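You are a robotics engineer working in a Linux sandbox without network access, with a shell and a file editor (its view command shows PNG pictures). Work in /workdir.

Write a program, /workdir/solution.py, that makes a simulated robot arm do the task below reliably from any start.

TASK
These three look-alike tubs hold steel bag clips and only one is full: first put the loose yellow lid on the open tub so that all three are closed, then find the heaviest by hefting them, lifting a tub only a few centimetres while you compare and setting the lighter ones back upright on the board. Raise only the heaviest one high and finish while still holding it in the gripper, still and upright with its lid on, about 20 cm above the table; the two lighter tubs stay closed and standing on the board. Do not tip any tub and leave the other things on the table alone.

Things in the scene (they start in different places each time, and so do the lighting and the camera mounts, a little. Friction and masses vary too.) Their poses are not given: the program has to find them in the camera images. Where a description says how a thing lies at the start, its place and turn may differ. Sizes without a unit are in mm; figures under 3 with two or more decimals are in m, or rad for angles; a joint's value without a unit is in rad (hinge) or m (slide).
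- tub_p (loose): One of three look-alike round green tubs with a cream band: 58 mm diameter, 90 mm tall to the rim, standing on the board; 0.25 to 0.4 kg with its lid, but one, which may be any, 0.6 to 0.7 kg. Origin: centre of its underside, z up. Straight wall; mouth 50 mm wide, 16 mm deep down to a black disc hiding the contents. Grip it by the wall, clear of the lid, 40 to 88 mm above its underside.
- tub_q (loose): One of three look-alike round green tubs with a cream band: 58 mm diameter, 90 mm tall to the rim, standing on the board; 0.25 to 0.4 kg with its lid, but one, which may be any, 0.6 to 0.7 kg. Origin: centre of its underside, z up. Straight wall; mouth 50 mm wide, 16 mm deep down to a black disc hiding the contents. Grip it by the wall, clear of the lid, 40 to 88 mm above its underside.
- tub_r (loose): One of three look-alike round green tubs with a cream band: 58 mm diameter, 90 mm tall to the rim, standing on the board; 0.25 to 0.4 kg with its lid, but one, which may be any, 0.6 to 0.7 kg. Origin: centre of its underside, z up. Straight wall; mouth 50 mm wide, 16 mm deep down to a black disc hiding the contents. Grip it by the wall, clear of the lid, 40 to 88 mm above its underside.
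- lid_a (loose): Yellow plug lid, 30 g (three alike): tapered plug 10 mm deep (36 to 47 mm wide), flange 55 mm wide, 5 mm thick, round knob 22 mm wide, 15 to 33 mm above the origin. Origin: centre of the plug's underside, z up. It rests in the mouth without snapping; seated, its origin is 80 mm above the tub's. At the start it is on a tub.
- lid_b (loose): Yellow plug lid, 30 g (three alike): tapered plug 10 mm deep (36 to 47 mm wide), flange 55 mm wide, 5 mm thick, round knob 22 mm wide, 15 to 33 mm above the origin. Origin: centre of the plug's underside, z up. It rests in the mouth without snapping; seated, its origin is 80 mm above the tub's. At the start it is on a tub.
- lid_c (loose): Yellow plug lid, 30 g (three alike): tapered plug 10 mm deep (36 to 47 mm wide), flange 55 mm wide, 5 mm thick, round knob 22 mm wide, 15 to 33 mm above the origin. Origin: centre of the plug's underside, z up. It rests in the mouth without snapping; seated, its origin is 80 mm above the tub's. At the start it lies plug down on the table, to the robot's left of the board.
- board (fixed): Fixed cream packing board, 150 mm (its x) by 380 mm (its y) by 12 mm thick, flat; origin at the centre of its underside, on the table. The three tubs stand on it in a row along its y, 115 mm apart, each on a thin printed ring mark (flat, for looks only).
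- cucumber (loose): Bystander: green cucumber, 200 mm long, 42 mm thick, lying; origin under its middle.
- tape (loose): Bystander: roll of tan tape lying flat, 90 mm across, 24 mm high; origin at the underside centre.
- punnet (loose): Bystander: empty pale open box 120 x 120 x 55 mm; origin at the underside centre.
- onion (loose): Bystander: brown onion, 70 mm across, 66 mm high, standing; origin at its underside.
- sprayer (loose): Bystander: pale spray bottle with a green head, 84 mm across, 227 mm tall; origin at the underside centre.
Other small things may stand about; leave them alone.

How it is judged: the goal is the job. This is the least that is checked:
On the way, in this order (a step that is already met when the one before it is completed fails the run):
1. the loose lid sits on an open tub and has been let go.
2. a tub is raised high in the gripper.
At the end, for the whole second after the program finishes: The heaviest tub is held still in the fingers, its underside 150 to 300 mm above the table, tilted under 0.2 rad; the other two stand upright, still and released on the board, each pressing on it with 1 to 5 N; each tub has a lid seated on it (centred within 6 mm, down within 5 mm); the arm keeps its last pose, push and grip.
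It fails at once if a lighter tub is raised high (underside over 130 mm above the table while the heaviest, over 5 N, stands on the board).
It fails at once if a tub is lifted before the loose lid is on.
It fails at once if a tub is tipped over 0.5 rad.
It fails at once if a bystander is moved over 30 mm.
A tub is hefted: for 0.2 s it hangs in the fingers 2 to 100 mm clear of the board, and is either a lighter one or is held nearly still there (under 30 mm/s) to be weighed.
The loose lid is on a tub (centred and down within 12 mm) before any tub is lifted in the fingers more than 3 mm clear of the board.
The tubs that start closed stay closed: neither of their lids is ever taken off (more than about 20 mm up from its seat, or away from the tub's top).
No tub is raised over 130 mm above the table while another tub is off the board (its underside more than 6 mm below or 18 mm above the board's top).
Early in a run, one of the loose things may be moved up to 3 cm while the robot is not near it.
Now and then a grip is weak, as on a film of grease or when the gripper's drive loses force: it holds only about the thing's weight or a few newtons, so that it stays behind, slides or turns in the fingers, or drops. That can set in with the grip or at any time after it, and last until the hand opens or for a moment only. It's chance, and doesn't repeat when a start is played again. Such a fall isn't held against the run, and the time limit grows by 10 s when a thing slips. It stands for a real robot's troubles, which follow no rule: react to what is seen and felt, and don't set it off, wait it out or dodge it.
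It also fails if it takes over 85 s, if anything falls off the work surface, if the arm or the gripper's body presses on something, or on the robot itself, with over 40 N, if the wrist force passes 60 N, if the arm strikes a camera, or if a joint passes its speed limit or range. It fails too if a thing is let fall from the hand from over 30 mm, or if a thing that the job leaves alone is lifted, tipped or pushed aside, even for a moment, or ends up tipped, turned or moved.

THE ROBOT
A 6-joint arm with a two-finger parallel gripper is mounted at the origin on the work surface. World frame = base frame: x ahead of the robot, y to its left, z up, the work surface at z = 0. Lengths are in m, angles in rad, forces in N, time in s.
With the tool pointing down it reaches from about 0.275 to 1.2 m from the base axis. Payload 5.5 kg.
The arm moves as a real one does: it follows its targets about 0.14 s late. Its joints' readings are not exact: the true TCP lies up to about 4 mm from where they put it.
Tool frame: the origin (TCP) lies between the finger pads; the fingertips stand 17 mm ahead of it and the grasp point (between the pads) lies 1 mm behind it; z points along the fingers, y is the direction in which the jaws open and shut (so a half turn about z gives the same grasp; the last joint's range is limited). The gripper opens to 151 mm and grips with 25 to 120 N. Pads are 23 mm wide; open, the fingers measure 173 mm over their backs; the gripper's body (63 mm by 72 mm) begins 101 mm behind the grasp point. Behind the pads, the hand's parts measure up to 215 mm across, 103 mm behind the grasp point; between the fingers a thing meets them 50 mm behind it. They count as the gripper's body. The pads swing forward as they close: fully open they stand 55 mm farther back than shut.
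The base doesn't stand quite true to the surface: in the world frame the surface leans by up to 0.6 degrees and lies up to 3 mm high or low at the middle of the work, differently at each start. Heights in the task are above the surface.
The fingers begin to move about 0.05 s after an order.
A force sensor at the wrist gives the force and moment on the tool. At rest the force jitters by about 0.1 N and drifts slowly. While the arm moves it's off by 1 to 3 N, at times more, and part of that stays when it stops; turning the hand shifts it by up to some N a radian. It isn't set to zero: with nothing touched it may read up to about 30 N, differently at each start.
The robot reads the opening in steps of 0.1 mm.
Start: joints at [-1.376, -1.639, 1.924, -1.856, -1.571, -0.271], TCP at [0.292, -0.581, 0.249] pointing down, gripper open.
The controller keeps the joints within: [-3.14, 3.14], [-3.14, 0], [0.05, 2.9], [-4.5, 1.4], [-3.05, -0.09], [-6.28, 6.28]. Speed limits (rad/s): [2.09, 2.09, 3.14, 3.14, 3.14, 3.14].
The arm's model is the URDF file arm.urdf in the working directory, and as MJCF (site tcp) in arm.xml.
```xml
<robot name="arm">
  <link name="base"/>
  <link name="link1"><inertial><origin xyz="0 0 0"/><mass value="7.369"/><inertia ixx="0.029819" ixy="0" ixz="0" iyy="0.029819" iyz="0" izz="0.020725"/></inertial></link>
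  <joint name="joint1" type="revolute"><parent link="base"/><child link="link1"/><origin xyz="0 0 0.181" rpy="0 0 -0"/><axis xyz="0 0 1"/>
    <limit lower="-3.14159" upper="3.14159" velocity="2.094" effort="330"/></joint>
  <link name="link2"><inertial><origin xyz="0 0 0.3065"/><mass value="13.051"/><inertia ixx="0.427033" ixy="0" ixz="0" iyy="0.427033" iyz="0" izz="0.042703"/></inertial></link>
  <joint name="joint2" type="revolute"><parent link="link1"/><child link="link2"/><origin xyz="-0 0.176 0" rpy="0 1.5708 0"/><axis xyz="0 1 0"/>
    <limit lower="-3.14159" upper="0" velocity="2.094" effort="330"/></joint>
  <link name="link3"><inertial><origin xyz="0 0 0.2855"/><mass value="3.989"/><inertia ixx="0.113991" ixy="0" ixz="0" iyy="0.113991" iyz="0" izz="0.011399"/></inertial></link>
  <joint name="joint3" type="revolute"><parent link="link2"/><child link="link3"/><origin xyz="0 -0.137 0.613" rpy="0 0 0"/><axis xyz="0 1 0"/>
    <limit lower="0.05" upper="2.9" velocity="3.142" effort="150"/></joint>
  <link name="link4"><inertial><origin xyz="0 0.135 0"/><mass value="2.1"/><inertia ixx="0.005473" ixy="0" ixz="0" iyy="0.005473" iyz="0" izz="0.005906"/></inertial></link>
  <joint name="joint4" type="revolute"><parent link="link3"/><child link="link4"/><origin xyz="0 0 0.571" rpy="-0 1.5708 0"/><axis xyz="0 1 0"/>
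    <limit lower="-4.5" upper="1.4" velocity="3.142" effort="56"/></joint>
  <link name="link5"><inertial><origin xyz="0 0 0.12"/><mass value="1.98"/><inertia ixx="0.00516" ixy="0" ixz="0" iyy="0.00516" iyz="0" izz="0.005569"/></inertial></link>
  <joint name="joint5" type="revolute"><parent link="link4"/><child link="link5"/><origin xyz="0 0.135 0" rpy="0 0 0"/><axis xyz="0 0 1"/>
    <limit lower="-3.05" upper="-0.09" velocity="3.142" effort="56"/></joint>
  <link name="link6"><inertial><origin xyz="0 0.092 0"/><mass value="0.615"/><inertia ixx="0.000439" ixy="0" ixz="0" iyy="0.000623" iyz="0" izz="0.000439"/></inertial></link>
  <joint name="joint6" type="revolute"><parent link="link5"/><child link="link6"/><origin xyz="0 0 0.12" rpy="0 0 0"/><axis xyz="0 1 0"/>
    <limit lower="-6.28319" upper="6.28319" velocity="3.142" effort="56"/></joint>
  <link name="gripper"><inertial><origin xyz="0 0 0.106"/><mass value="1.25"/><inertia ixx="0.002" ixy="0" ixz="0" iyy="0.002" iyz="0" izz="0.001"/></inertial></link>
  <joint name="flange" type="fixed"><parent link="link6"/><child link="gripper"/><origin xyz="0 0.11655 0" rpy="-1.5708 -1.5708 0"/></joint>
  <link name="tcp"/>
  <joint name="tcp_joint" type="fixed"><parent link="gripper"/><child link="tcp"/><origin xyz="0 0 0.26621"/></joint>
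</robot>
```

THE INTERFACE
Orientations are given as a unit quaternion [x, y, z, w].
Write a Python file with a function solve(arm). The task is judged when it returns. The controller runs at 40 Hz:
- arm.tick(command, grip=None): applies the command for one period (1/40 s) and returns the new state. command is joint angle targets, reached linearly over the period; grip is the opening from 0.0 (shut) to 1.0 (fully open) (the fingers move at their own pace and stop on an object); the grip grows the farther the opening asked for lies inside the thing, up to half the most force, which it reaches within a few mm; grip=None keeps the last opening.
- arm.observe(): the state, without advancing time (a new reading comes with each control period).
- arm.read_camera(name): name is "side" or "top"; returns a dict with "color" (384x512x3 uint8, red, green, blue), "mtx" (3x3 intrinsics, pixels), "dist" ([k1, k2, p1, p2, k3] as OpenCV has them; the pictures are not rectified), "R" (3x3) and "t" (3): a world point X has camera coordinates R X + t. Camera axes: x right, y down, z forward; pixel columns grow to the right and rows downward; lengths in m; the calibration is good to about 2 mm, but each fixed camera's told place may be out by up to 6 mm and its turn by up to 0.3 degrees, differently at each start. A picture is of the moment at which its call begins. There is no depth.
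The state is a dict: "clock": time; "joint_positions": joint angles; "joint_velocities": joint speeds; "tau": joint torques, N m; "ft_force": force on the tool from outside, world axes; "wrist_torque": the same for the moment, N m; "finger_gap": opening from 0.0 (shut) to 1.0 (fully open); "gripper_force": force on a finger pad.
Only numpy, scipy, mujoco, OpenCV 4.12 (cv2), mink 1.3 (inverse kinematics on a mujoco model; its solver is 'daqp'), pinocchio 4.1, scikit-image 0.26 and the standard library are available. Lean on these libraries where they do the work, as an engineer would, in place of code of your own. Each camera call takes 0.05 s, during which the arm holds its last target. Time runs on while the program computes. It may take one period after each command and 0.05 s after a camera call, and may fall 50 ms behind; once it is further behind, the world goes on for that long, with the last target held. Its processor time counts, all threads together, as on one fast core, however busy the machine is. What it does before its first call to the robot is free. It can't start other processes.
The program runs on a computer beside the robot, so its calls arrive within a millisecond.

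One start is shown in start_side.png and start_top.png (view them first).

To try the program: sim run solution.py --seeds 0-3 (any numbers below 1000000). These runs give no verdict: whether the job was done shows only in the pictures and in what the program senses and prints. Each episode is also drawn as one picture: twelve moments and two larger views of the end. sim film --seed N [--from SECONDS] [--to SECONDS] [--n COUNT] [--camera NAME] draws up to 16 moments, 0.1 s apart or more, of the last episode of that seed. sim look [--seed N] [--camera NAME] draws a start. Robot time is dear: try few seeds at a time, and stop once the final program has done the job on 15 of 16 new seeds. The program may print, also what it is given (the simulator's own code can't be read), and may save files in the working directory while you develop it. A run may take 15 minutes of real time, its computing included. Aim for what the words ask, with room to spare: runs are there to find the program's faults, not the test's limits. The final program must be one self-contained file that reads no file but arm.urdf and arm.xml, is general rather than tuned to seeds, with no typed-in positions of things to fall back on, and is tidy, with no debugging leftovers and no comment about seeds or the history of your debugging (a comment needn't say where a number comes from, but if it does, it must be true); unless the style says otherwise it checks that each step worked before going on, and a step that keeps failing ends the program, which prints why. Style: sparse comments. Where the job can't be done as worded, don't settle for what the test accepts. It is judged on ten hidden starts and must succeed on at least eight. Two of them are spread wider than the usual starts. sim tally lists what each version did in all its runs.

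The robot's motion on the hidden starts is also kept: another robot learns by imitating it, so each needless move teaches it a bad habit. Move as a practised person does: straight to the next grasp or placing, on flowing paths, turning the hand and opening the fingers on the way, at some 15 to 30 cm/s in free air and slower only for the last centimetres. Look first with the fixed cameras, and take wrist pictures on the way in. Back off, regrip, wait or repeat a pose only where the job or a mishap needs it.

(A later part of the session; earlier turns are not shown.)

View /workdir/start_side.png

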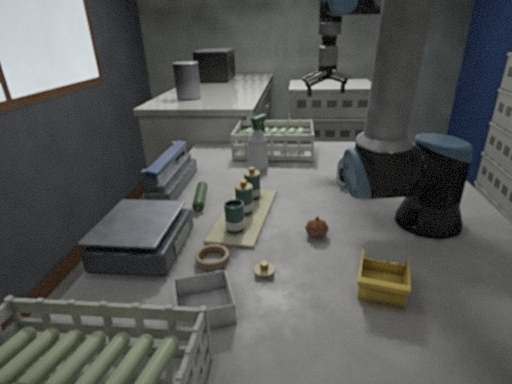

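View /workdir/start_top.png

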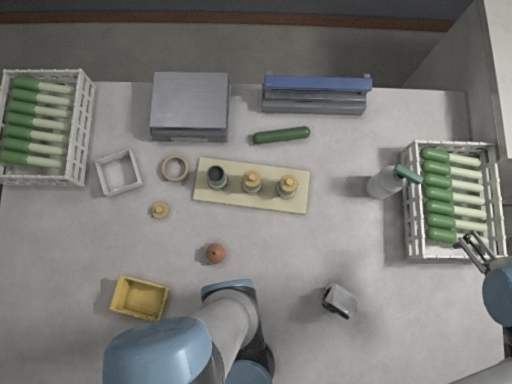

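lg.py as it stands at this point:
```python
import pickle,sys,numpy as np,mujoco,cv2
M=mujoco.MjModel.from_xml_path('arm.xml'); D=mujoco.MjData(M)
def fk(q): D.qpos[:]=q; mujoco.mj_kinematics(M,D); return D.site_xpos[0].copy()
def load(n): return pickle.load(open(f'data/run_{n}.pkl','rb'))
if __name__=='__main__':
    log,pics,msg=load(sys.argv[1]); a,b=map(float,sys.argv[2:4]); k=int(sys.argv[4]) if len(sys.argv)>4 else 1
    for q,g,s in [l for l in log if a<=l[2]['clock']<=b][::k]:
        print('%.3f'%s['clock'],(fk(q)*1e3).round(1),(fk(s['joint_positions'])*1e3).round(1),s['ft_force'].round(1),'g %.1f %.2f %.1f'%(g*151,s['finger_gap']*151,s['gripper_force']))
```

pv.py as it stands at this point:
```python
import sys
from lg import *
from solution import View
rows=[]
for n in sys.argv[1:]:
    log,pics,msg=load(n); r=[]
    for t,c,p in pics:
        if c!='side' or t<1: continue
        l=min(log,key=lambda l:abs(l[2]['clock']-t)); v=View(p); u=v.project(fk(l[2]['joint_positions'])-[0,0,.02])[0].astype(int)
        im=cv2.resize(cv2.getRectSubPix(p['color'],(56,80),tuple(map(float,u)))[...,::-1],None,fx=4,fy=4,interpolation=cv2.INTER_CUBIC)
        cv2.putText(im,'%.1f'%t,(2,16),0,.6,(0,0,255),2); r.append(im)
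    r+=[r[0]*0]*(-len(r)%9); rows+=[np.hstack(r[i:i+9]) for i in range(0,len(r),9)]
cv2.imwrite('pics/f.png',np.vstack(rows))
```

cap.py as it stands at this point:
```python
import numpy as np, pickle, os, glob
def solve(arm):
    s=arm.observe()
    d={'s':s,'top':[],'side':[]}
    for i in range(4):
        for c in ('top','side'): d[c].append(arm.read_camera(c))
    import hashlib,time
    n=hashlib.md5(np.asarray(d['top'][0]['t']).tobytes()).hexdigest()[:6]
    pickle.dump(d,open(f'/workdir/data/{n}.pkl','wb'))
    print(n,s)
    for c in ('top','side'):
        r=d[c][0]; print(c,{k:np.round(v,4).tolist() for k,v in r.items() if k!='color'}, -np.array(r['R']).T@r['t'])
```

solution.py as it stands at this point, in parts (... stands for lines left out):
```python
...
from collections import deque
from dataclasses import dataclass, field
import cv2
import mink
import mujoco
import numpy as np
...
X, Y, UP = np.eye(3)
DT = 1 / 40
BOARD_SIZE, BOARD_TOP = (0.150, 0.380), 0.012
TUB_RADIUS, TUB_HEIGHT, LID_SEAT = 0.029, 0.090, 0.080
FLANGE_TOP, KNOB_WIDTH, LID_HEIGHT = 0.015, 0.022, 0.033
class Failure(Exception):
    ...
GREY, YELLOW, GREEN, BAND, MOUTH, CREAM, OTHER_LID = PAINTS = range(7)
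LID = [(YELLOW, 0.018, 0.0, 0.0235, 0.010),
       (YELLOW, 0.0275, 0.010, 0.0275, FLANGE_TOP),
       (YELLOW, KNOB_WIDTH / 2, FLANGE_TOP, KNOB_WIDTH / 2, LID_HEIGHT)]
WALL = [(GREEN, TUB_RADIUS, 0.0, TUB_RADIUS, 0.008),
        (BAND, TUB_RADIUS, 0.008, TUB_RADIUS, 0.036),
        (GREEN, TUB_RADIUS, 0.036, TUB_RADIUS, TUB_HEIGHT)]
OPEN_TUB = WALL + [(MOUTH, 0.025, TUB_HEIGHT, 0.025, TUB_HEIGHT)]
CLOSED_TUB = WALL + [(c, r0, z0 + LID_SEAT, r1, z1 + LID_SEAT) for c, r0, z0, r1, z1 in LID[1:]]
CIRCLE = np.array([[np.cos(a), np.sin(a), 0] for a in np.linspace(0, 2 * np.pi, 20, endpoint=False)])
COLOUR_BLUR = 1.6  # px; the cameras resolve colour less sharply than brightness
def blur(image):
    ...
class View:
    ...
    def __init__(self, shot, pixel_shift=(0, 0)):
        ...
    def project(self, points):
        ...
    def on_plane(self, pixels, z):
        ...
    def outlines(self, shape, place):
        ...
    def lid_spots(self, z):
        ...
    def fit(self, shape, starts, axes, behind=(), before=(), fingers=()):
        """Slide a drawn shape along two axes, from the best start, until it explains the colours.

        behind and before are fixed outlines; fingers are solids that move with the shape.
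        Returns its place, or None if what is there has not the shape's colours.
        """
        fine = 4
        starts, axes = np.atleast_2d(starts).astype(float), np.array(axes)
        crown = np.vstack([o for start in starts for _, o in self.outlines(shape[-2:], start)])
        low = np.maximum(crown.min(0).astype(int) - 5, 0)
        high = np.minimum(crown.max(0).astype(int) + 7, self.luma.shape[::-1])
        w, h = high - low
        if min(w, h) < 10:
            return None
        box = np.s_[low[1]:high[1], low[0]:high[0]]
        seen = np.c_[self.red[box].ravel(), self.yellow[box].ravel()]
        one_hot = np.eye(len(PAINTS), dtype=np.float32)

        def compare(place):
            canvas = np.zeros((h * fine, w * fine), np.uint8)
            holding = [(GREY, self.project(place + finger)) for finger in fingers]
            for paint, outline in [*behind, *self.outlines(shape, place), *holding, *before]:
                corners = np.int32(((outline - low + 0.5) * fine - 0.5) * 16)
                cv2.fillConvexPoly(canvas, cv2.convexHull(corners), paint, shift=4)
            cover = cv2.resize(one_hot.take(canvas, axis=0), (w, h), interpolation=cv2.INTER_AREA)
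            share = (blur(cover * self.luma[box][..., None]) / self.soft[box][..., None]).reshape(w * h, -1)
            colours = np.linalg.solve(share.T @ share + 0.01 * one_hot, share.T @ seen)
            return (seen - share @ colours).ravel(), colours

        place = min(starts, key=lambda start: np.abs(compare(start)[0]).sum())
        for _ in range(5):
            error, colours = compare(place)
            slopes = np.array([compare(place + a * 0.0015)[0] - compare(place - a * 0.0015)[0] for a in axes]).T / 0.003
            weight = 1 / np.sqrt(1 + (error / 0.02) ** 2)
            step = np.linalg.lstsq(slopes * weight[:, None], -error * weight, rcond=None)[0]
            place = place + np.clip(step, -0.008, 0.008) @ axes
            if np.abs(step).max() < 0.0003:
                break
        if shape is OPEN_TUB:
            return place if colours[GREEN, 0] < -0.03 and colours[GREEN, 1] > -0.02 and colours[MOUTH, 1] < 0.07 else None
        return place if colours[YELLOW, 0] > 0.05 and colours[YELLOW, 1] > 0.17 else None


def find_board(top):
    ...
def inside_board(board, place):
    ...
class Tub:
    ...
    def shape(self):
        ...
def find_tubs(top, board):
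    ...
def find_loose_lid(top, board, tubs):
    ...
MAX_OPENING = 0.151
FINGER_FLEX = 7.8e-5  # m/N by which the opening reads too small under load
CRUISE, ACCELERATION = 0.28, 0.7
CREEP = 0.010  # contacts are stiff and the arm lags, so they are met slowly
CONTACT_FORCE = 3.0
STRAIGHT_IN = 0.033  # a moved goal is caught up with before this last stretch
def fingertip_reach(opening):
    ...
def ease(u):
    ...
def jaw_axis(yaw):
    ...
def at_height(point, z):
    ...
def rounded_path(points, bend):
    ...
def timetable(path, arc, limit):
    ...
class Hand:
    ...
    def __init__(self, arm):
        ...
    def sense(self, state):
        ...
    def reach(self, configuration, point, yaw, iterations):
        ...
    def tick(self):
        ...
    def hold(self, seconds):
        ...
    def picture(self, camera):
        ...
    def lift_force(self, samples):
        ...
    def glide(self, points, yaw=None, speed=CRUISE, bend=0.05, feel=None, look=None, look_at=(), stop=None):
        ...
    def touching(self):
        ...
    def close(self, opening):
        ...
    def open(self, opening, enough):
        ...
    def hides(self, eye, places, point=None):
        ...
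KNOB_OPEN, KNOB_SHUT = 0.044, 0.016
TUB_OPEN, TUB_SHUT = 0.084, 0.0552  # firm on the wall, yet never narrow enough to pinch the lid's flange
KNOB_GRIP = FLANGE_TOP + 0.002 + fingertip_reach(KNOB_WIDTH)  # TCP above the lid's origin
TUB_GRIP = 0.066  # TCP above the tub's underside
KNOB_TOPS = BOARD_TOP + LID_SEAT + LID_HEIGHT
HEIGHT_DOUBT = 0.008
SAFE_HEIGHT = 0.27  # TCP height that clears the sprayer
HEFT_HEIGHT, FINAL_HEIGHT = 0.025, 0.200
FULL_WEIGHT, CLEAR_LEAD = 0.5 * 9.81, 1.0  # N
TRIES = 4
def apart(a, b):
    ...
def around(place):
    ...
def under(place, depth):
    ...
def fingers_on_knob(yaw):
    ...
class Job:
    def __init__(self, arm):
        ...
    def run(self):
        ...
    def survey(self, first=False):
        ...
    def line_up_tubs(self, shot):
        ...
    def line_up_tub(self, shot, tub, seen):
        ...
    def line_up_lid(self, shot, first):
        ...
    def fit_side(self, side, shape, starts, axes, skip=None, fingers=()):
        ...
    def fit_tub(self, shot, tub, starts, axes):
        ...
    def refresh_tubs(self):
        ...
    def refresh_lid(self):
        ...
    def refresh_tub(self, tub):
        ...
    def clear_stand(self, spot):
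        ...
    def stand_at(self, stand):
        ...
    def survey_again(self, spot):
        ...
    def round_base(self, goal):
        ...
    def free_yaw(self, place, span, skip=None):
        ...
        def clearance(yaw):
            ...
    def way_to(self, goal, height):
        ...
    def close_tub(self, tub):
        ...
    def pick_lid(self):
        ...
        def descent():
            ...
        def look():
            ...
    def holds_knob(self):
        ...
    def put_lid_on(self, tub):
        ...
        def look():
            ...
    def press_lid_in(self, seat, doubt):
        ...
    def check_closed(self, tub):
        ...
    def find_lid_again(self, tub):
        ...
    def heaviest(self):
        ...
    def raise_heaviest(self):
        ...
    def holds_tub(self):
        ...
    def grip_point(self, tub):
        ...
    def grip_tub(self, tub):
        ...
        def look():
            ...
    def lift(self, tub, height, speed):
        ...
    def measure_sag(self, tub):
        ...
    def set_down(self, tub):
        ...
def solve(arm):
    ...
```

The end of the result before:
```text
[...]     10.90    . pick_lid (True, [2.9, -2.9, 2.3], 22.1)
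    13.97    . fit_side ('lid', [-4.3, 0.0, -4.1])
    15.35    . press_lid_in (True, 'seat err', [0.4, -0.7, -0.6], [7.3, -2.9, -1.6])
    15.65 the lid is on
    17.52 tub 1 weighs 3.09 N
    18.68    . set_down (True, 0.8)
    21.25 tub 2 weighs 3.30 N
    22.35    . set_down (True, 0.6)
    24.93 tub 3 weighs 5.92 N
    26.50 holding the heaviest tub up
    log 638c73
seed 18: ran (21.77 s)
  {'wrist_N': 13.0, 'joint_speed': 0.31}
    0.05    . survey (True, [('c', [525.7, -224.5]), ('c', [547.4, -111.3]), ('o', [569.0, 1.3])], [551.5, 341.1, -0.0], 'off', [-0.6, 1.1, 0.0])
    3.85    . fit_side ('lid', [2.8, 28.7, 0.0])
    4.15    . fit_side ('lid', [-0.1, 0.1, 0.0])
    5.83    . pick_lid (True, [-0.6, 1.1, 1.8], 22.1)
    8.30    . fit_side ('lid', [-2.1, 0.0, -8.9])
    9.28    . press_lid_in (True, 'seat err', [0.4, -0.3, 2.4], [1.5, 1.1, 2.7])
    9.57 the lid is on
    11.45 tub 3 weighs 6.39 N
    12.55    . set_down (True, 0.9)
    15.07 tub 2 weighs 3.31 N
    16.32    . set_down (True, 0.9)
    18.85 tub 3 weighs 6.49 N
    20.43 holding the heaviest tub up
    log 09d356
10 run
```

```bash
cd /workdir; grep -A32 "seed 12:" out.txt; sed -i 's/for t,c,p in pics:/for t,c,p in [p for p in pics if 7<p[0]<27]:/' pv.py; python pv.py b73089 fa84d0 638c73; python lg.py 638c73 5.3 6.1 2
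```

View /workdir/pics/f.png

```text
seed 12: ran (82.35 s)
  peaks (forces smoothed over 0.04 s; joint_speed as a share of its limit): {'wrist_N': 11.49, 'joint_speed': 0.28}
  printed:
    0.05    . survey (True, [('c', [460.6, -201.2]), ('c', [447.3, -87.3]), ('o', [433.5, 26.0])], [641.6, 259.2, -0.0], 'off', [0.8, 0.1, 0.0])
    3.67    . fit_side ('lid', [-13.0, 9.2, 0.0])
    3.98    . fit_side ('lid', [-0.0, 0.1, 0.0])
    5.88    . pick_lid (True, [0.8, 0.1, -0.5], 22.1)
    8.12    . fit_side ('lid', [-0.7, 0.0, -16.0])
    9.90    . press_lid_in (True, 'seat err', [0.5, -0.4, -6.9], [1.5, 0.1, 7.5])
    10.20    . fit_side ('tub', [0.4, 0.0, -0.8])
    10.20 the lid is on
    12.12    . fit_side ('tub', [0.5, 0.0, -2.9])
    12.12 tub 3 weighs 5.90 N
    13.43    . set_down (True, 0.9)
    14.05    . fit_side ('tub', [-0.2, -0.1, 0.0])
    16.00    . fit_side ('tub', [-0.8, 0.0, -2.3])
    16.00 tub 2 weighs 3.27 N
    17.27    . set_down (True, 0.9)
    17.90    . fit_side ('tub', [-0.1, 1.6, 0.0])
    19.85    . fit_side ('tub', [-0.7, 0.0, -25.5])
    19.85 the tub slipped in the fingers
    23.23    . set_down (True, -3.0)
    24.68    . fit_side ('tub', [-0.0, 0.0, -2.3])
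    24.68 tub 3 weighs 5.95 N
    26.25    . fit_side ('tub', None)
    26.25 the tub slipped in the fingers
    31.55    . set_down (True, 0.5)
    32.92    . fit_side ('tub', [-0.0, 0.0, -2.2])
    32.92 tub 3 weighs 6.19 N
    34.50    . fit_side ('tub', None)
    34.50 the tub slipped in the fingers
    39.80    . set_down (True, 0.5)
    41.17    . fit_side ('tub', [0.1, 0.0, -2.2])
5.300 [443.9 222.1  35.5] [444.1 222.1  35. ] [ 4.6  0.6 10.6] g 16.0 18.62 45.5
5.400 [443.9 222.1  35.9] [444.  222.1  35.4] [ 7.9  1.2 -2.8] g 16.0 17.63 56.8
5.450 [443.9 222.1  37.4] [443.9 222.1  35.5] [ 8.   1.1 -3.3] g 16.0 17.63 56.8
5.500 [443.9 222.1  40.9] [443.8 222.1  36. ] [ 8.2  1.3 -3.7] g 16.0 17.63 56.8
5.550 [443.9 222.1  46.2] [443.7 222.1  37.4] [ 8.   1.  -3.9] g 16.0 17.63 56.8
5.600 [443.9 222.1  53.2] [443.6 222.1  40.2] [ 8.   1.1 -3.8] g 16.0 17.63 56.8
5.650 [443.9 222.1  61.9] [443.6 222.1  44.5] [ 7.8  1.2 -4.5] g 16.0 17.63 56.8
5.700 [443.9 222.1  72.4] [443.6 222.1  50.5] [ 7.8  1.3 -4.4] g 16.0 17.63 56.5
5.750 [443.9 222.1  84.7] [443.6 222.1  58.2] [ 8.   1.6 -4.4] g 16.0 18.13 50.7
5.800 [443.9 222.1  98.5] [443.7 222.1  67.6] [ 7.7  1.1 -4.5] g 16.0 21.48 6.3
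5.850 [443.9 222.1 111.7] [443.8 222.1  78.7] [ 7.7  1.  -4.3] g 16.0 21.73 2.5
5.900 [443.9 221.9 123.3] [444.1 222.1  91. ] [ 8.4  0.6 -2.7] g 16.0 21.73 2.2
5.950 [444.2 220.1 133.1] [444.3 222.1 103.5] [ 8.   1.6 -1.5] g 16.0 21.73 1.1
6.000 [444.6 217.1 141. ] [444.6 221.6 115.2] [ 9.   2.2 -1.6] g 16.0 16.76 0.0
6.050 [444.6 217.1 141. ] [444.8 220.3 125.6] [8.5 1.8 0.6] g 44.0 16.02 0.0
6.100 [444.6 217.1 141. ] [445.2 219.  133.1] [8.2 1.  0.1] g 44.0 22.35 0.0
```

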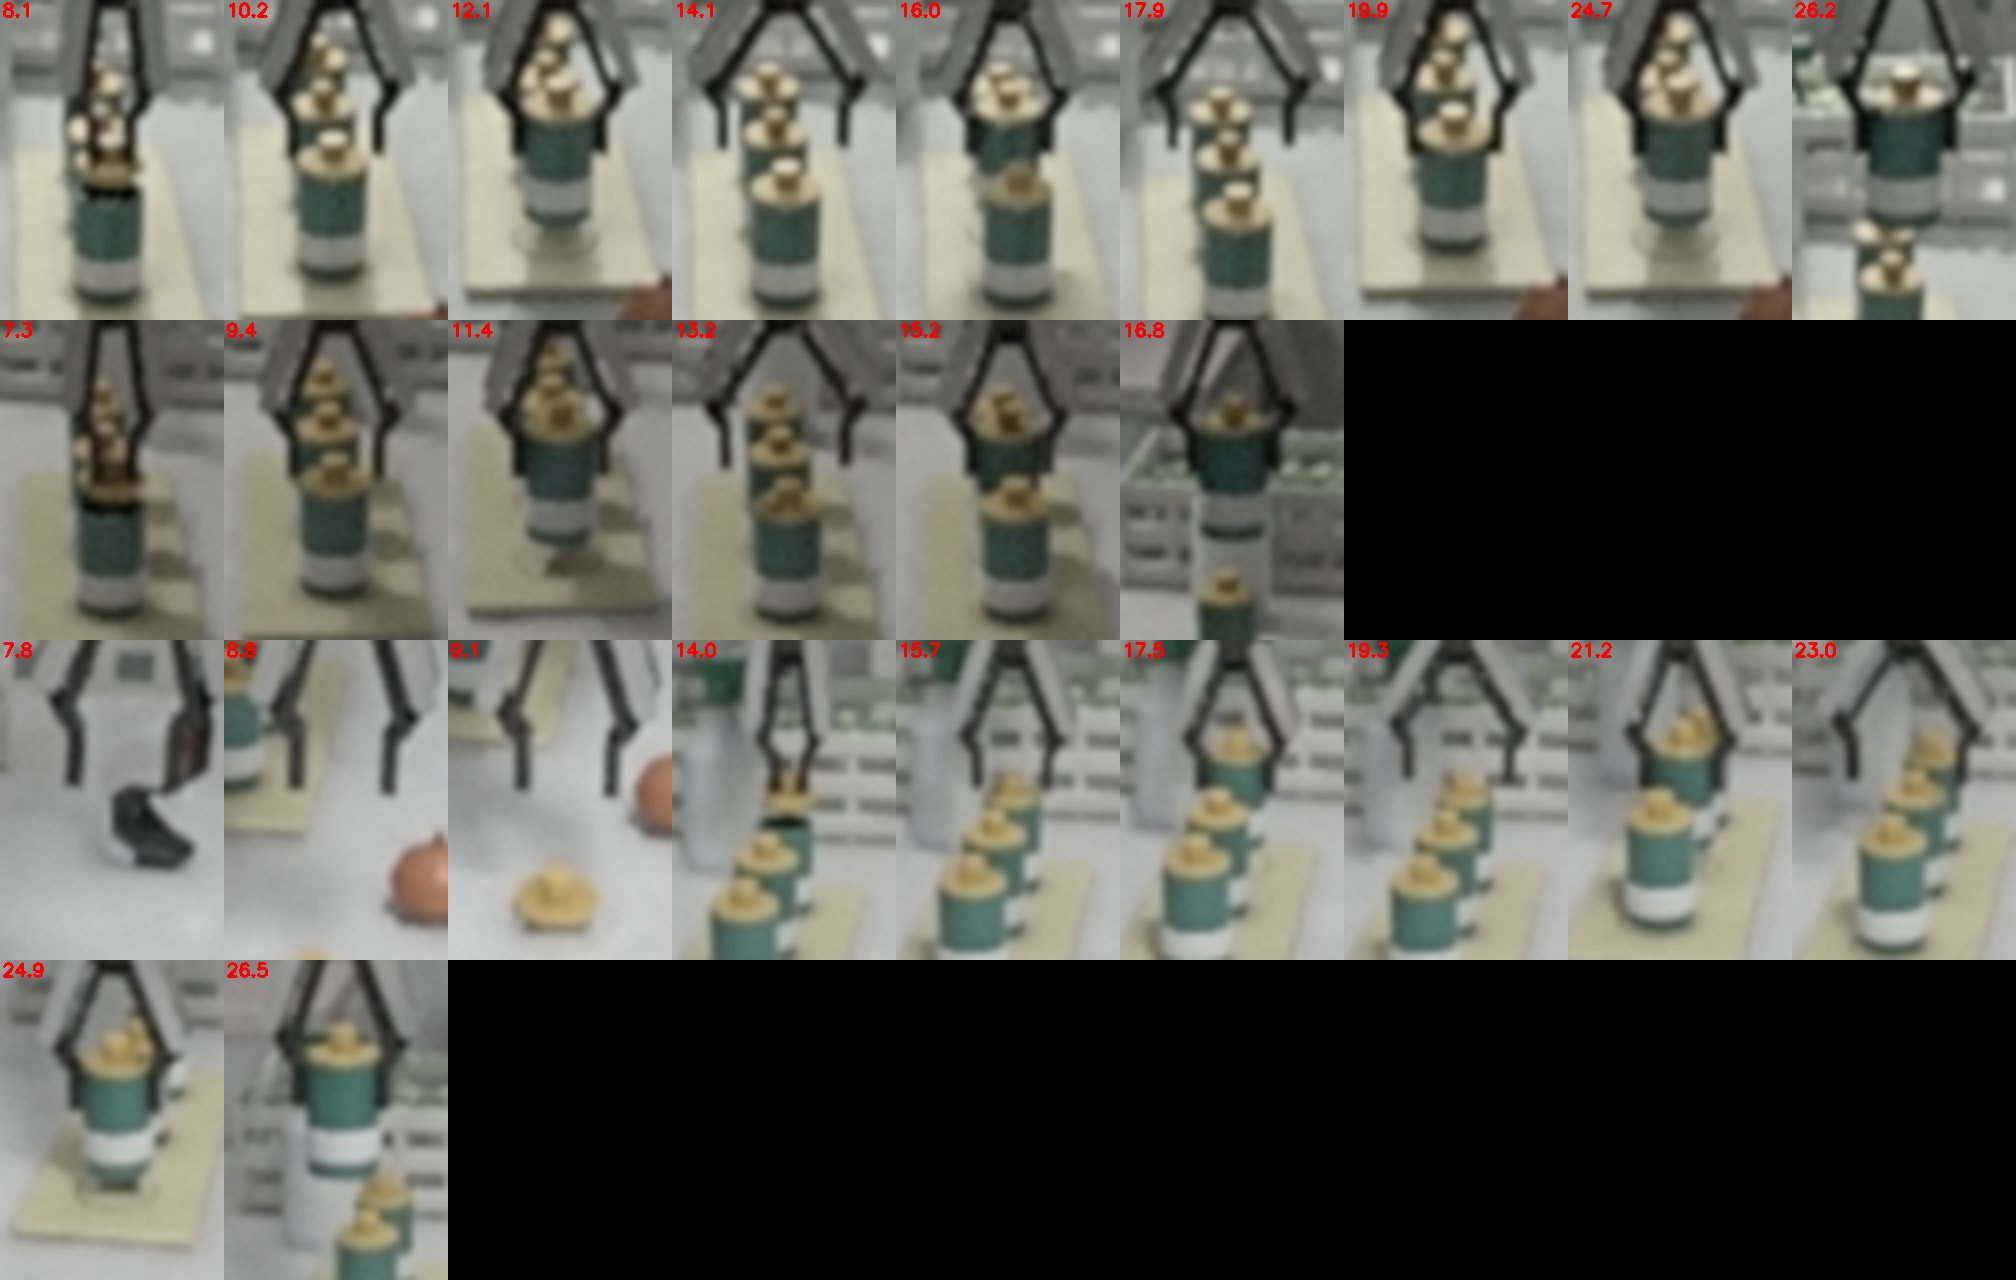

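```bash
cd /workdir; cat > cap.py <<'E'
import numpy as np, pickle, hashlib
def solve(arm):
    d={'s':arm.observe(),'top':[arm.read_camera('top')],'side':[arm.read_camera('side')]}
    n=hashlib.md5(np.asarray(d['top'][0]['t']).tobytes()).hexdigest()[:6]
    pickle.dump(d,open(f'/workdir/data/{n}.pkl','wb')); print(n)
E
sim run cap.py --seeds 100-139 > cap.txt; cat > st.py <<'E'
import glob,pickle,sys,solution as S
from solution import *
np.set_printoptions(precision=2,suppress=True,linewidth=200)
src=open('solution.py').read().replace("        if shape is OPEN_TUB:\n","        COL.append((shape is OPEN_TUB,colours))\n        if shape is OPEN_TUB:\n"); G={'COL':[],'__name__':'solution'}; exec(src,G); COL=G['COL']
items=[]
for f in sorted(glob.glob('data/??????.pkl')): d=pickle.load(open(f,'rb')); items.append((f[5:11],d['s'],d['top'][0],d['side'][0]))
for f in sorted(glob.glob('data/run_*.pkl')):
    if f[9:15] in [i[0] for i in items]: continue
    log,pics,_=pickle.load(open(f,'rb')); items.append((f[9:15],log[0][2],pics[0][2],pics[1][2]))
T=[];Sd=[];rows=[];pos=[]
for n,s,t,sd in items:
    class A:
        def observe(x): return s
        def read_camera(x,c): return t if c=='top' else sd
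    COL.clear(); J=G['Job'](A()); ok=J.survey(True)
    v=View(t); T.append((min([c[1,1] for o,c in COL[:4] if not o]+[9]),n))
    if not ok: print('FAIL',n,J.board is None,[(o,c[1:3].ravel()) for o,c in COL]); T[-1]=(-1,n); continue
    P=np.array([u.place for u in J.tubs])*1e3
    pos.append([*J.lid[:2]*1e3,*P[1,:2],np.degrees(J.board_yaw),*(np.linalg.norm(np.diff(P,axis=0),axis=1)),*(P[1]-(P[0]+P[2])/2)[:2],*J.lid_shift,
      min(c[1,0] for o,c in COL[:4] if not o),T[-1][0],max(c[2,0] for o,c in COL[:4] if o),min(c[2,1] for o,c in COL[:4] if o),max(c[4,1] for o,c in COL[:4] if o),min(c[1,0] for o,c in COL[4:]),min(c[1,1] for o,c in COL[4:]),np.abs(np.diff([u.shift for u in J.tubs if u.closed],axis=0)).max(),len(COL)])
    Sd.append((pos[-1][-3],n))
pos=np.array(pos); print(len(pos),len(items))
for k,c in zip('lidx lidy bx by yaw s1 s2 bendx bendy lu lv topred topyel greenred greenyel mouthyel sidered sideyel dshift nfit'.split(),pos.T): print(k,np.sort(c)[[0,1,2,len(c)//2,-3,-2,-1]])
I={i[0]:i for i in items}
a=np.hstack([cv2.resize(I[n][2]['color'][120:260,110:360,::-1],None,fx=2,fy=2) for _,n in sorted(T)[:4]])
b=np.hstack([cv2.resize(I[n][3]['color'][150:320,130:380,::-1],None,fx=2,fy=2) for _,n in sorted(Sd)[:4]])
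cv2.imwrite('pics/f.png',np.vstack([a,b]))
E
python st.py
```

View /workdir/pics/f.png

```text
FAIL 0353a9 True []
FAIL 64cd46 True []
FAIL c9dd66 True []
56 59
lidx [305.29 342.59 357.09 496.79 604.22 621.44 641.6 ]
lidy [135.   136.1  161.77 281.47 385.69 386.69 402.07]
bx [433.61 435.84 438.04 528.06 603.65 606.65 606.68]
by [-268.23 -253.73 -243.62 -111.31   -7.66   27.31   49.65]
yaw [-12.44 -12.04 -11.84  -0.92  11.25  11.31  12.41]
s1 [113.93 113.97 114.02 115.   116.25 116.6  116.69]
s2 [113.53 113.56 113.76 114.94 116.01 116.18 116.66]
bendx [-1.15 -0.71 -0.66 -0.01  0.93  1.1   1.26]
bendy [-1.15 -0.89 -0.62  0.07  0.68  0.82  0.96]
lu [-5.22 -4.71 -3.71 -0.21  3.41  4.55  5.88]
lv [-3.69 -3.35 -3.31  0.54  4.05  4.3   4.42]
topred [0.09 0.1  0.1  0.12 0.13 0.14 0.14]
topyel [0.19 0.2  0.21 0.24 0.27 0.27 0.28]
greenred [-0.17 -0.16 -0.15 -0.12 -0.07 -0.06 -0.01]
greenyel [0.05 0.05 0.06 0.08 0.1  0.1  0.11]
mouthyel [-0.02 -0.02 -0.02  0.01  0.04  0.04  0.12]
sidered [0.02 0.07 0.08 0.12 0.14 0.14 0.15]
sideyel [0.18 0.18 0.19 0.27 0.31 0.31 0.32]
dshift [0.12 0.12 0.17 0.61 1.24 1.27 3.85]
nfit [ 9.  9.  9.  9.  9.  9. 10.]
```

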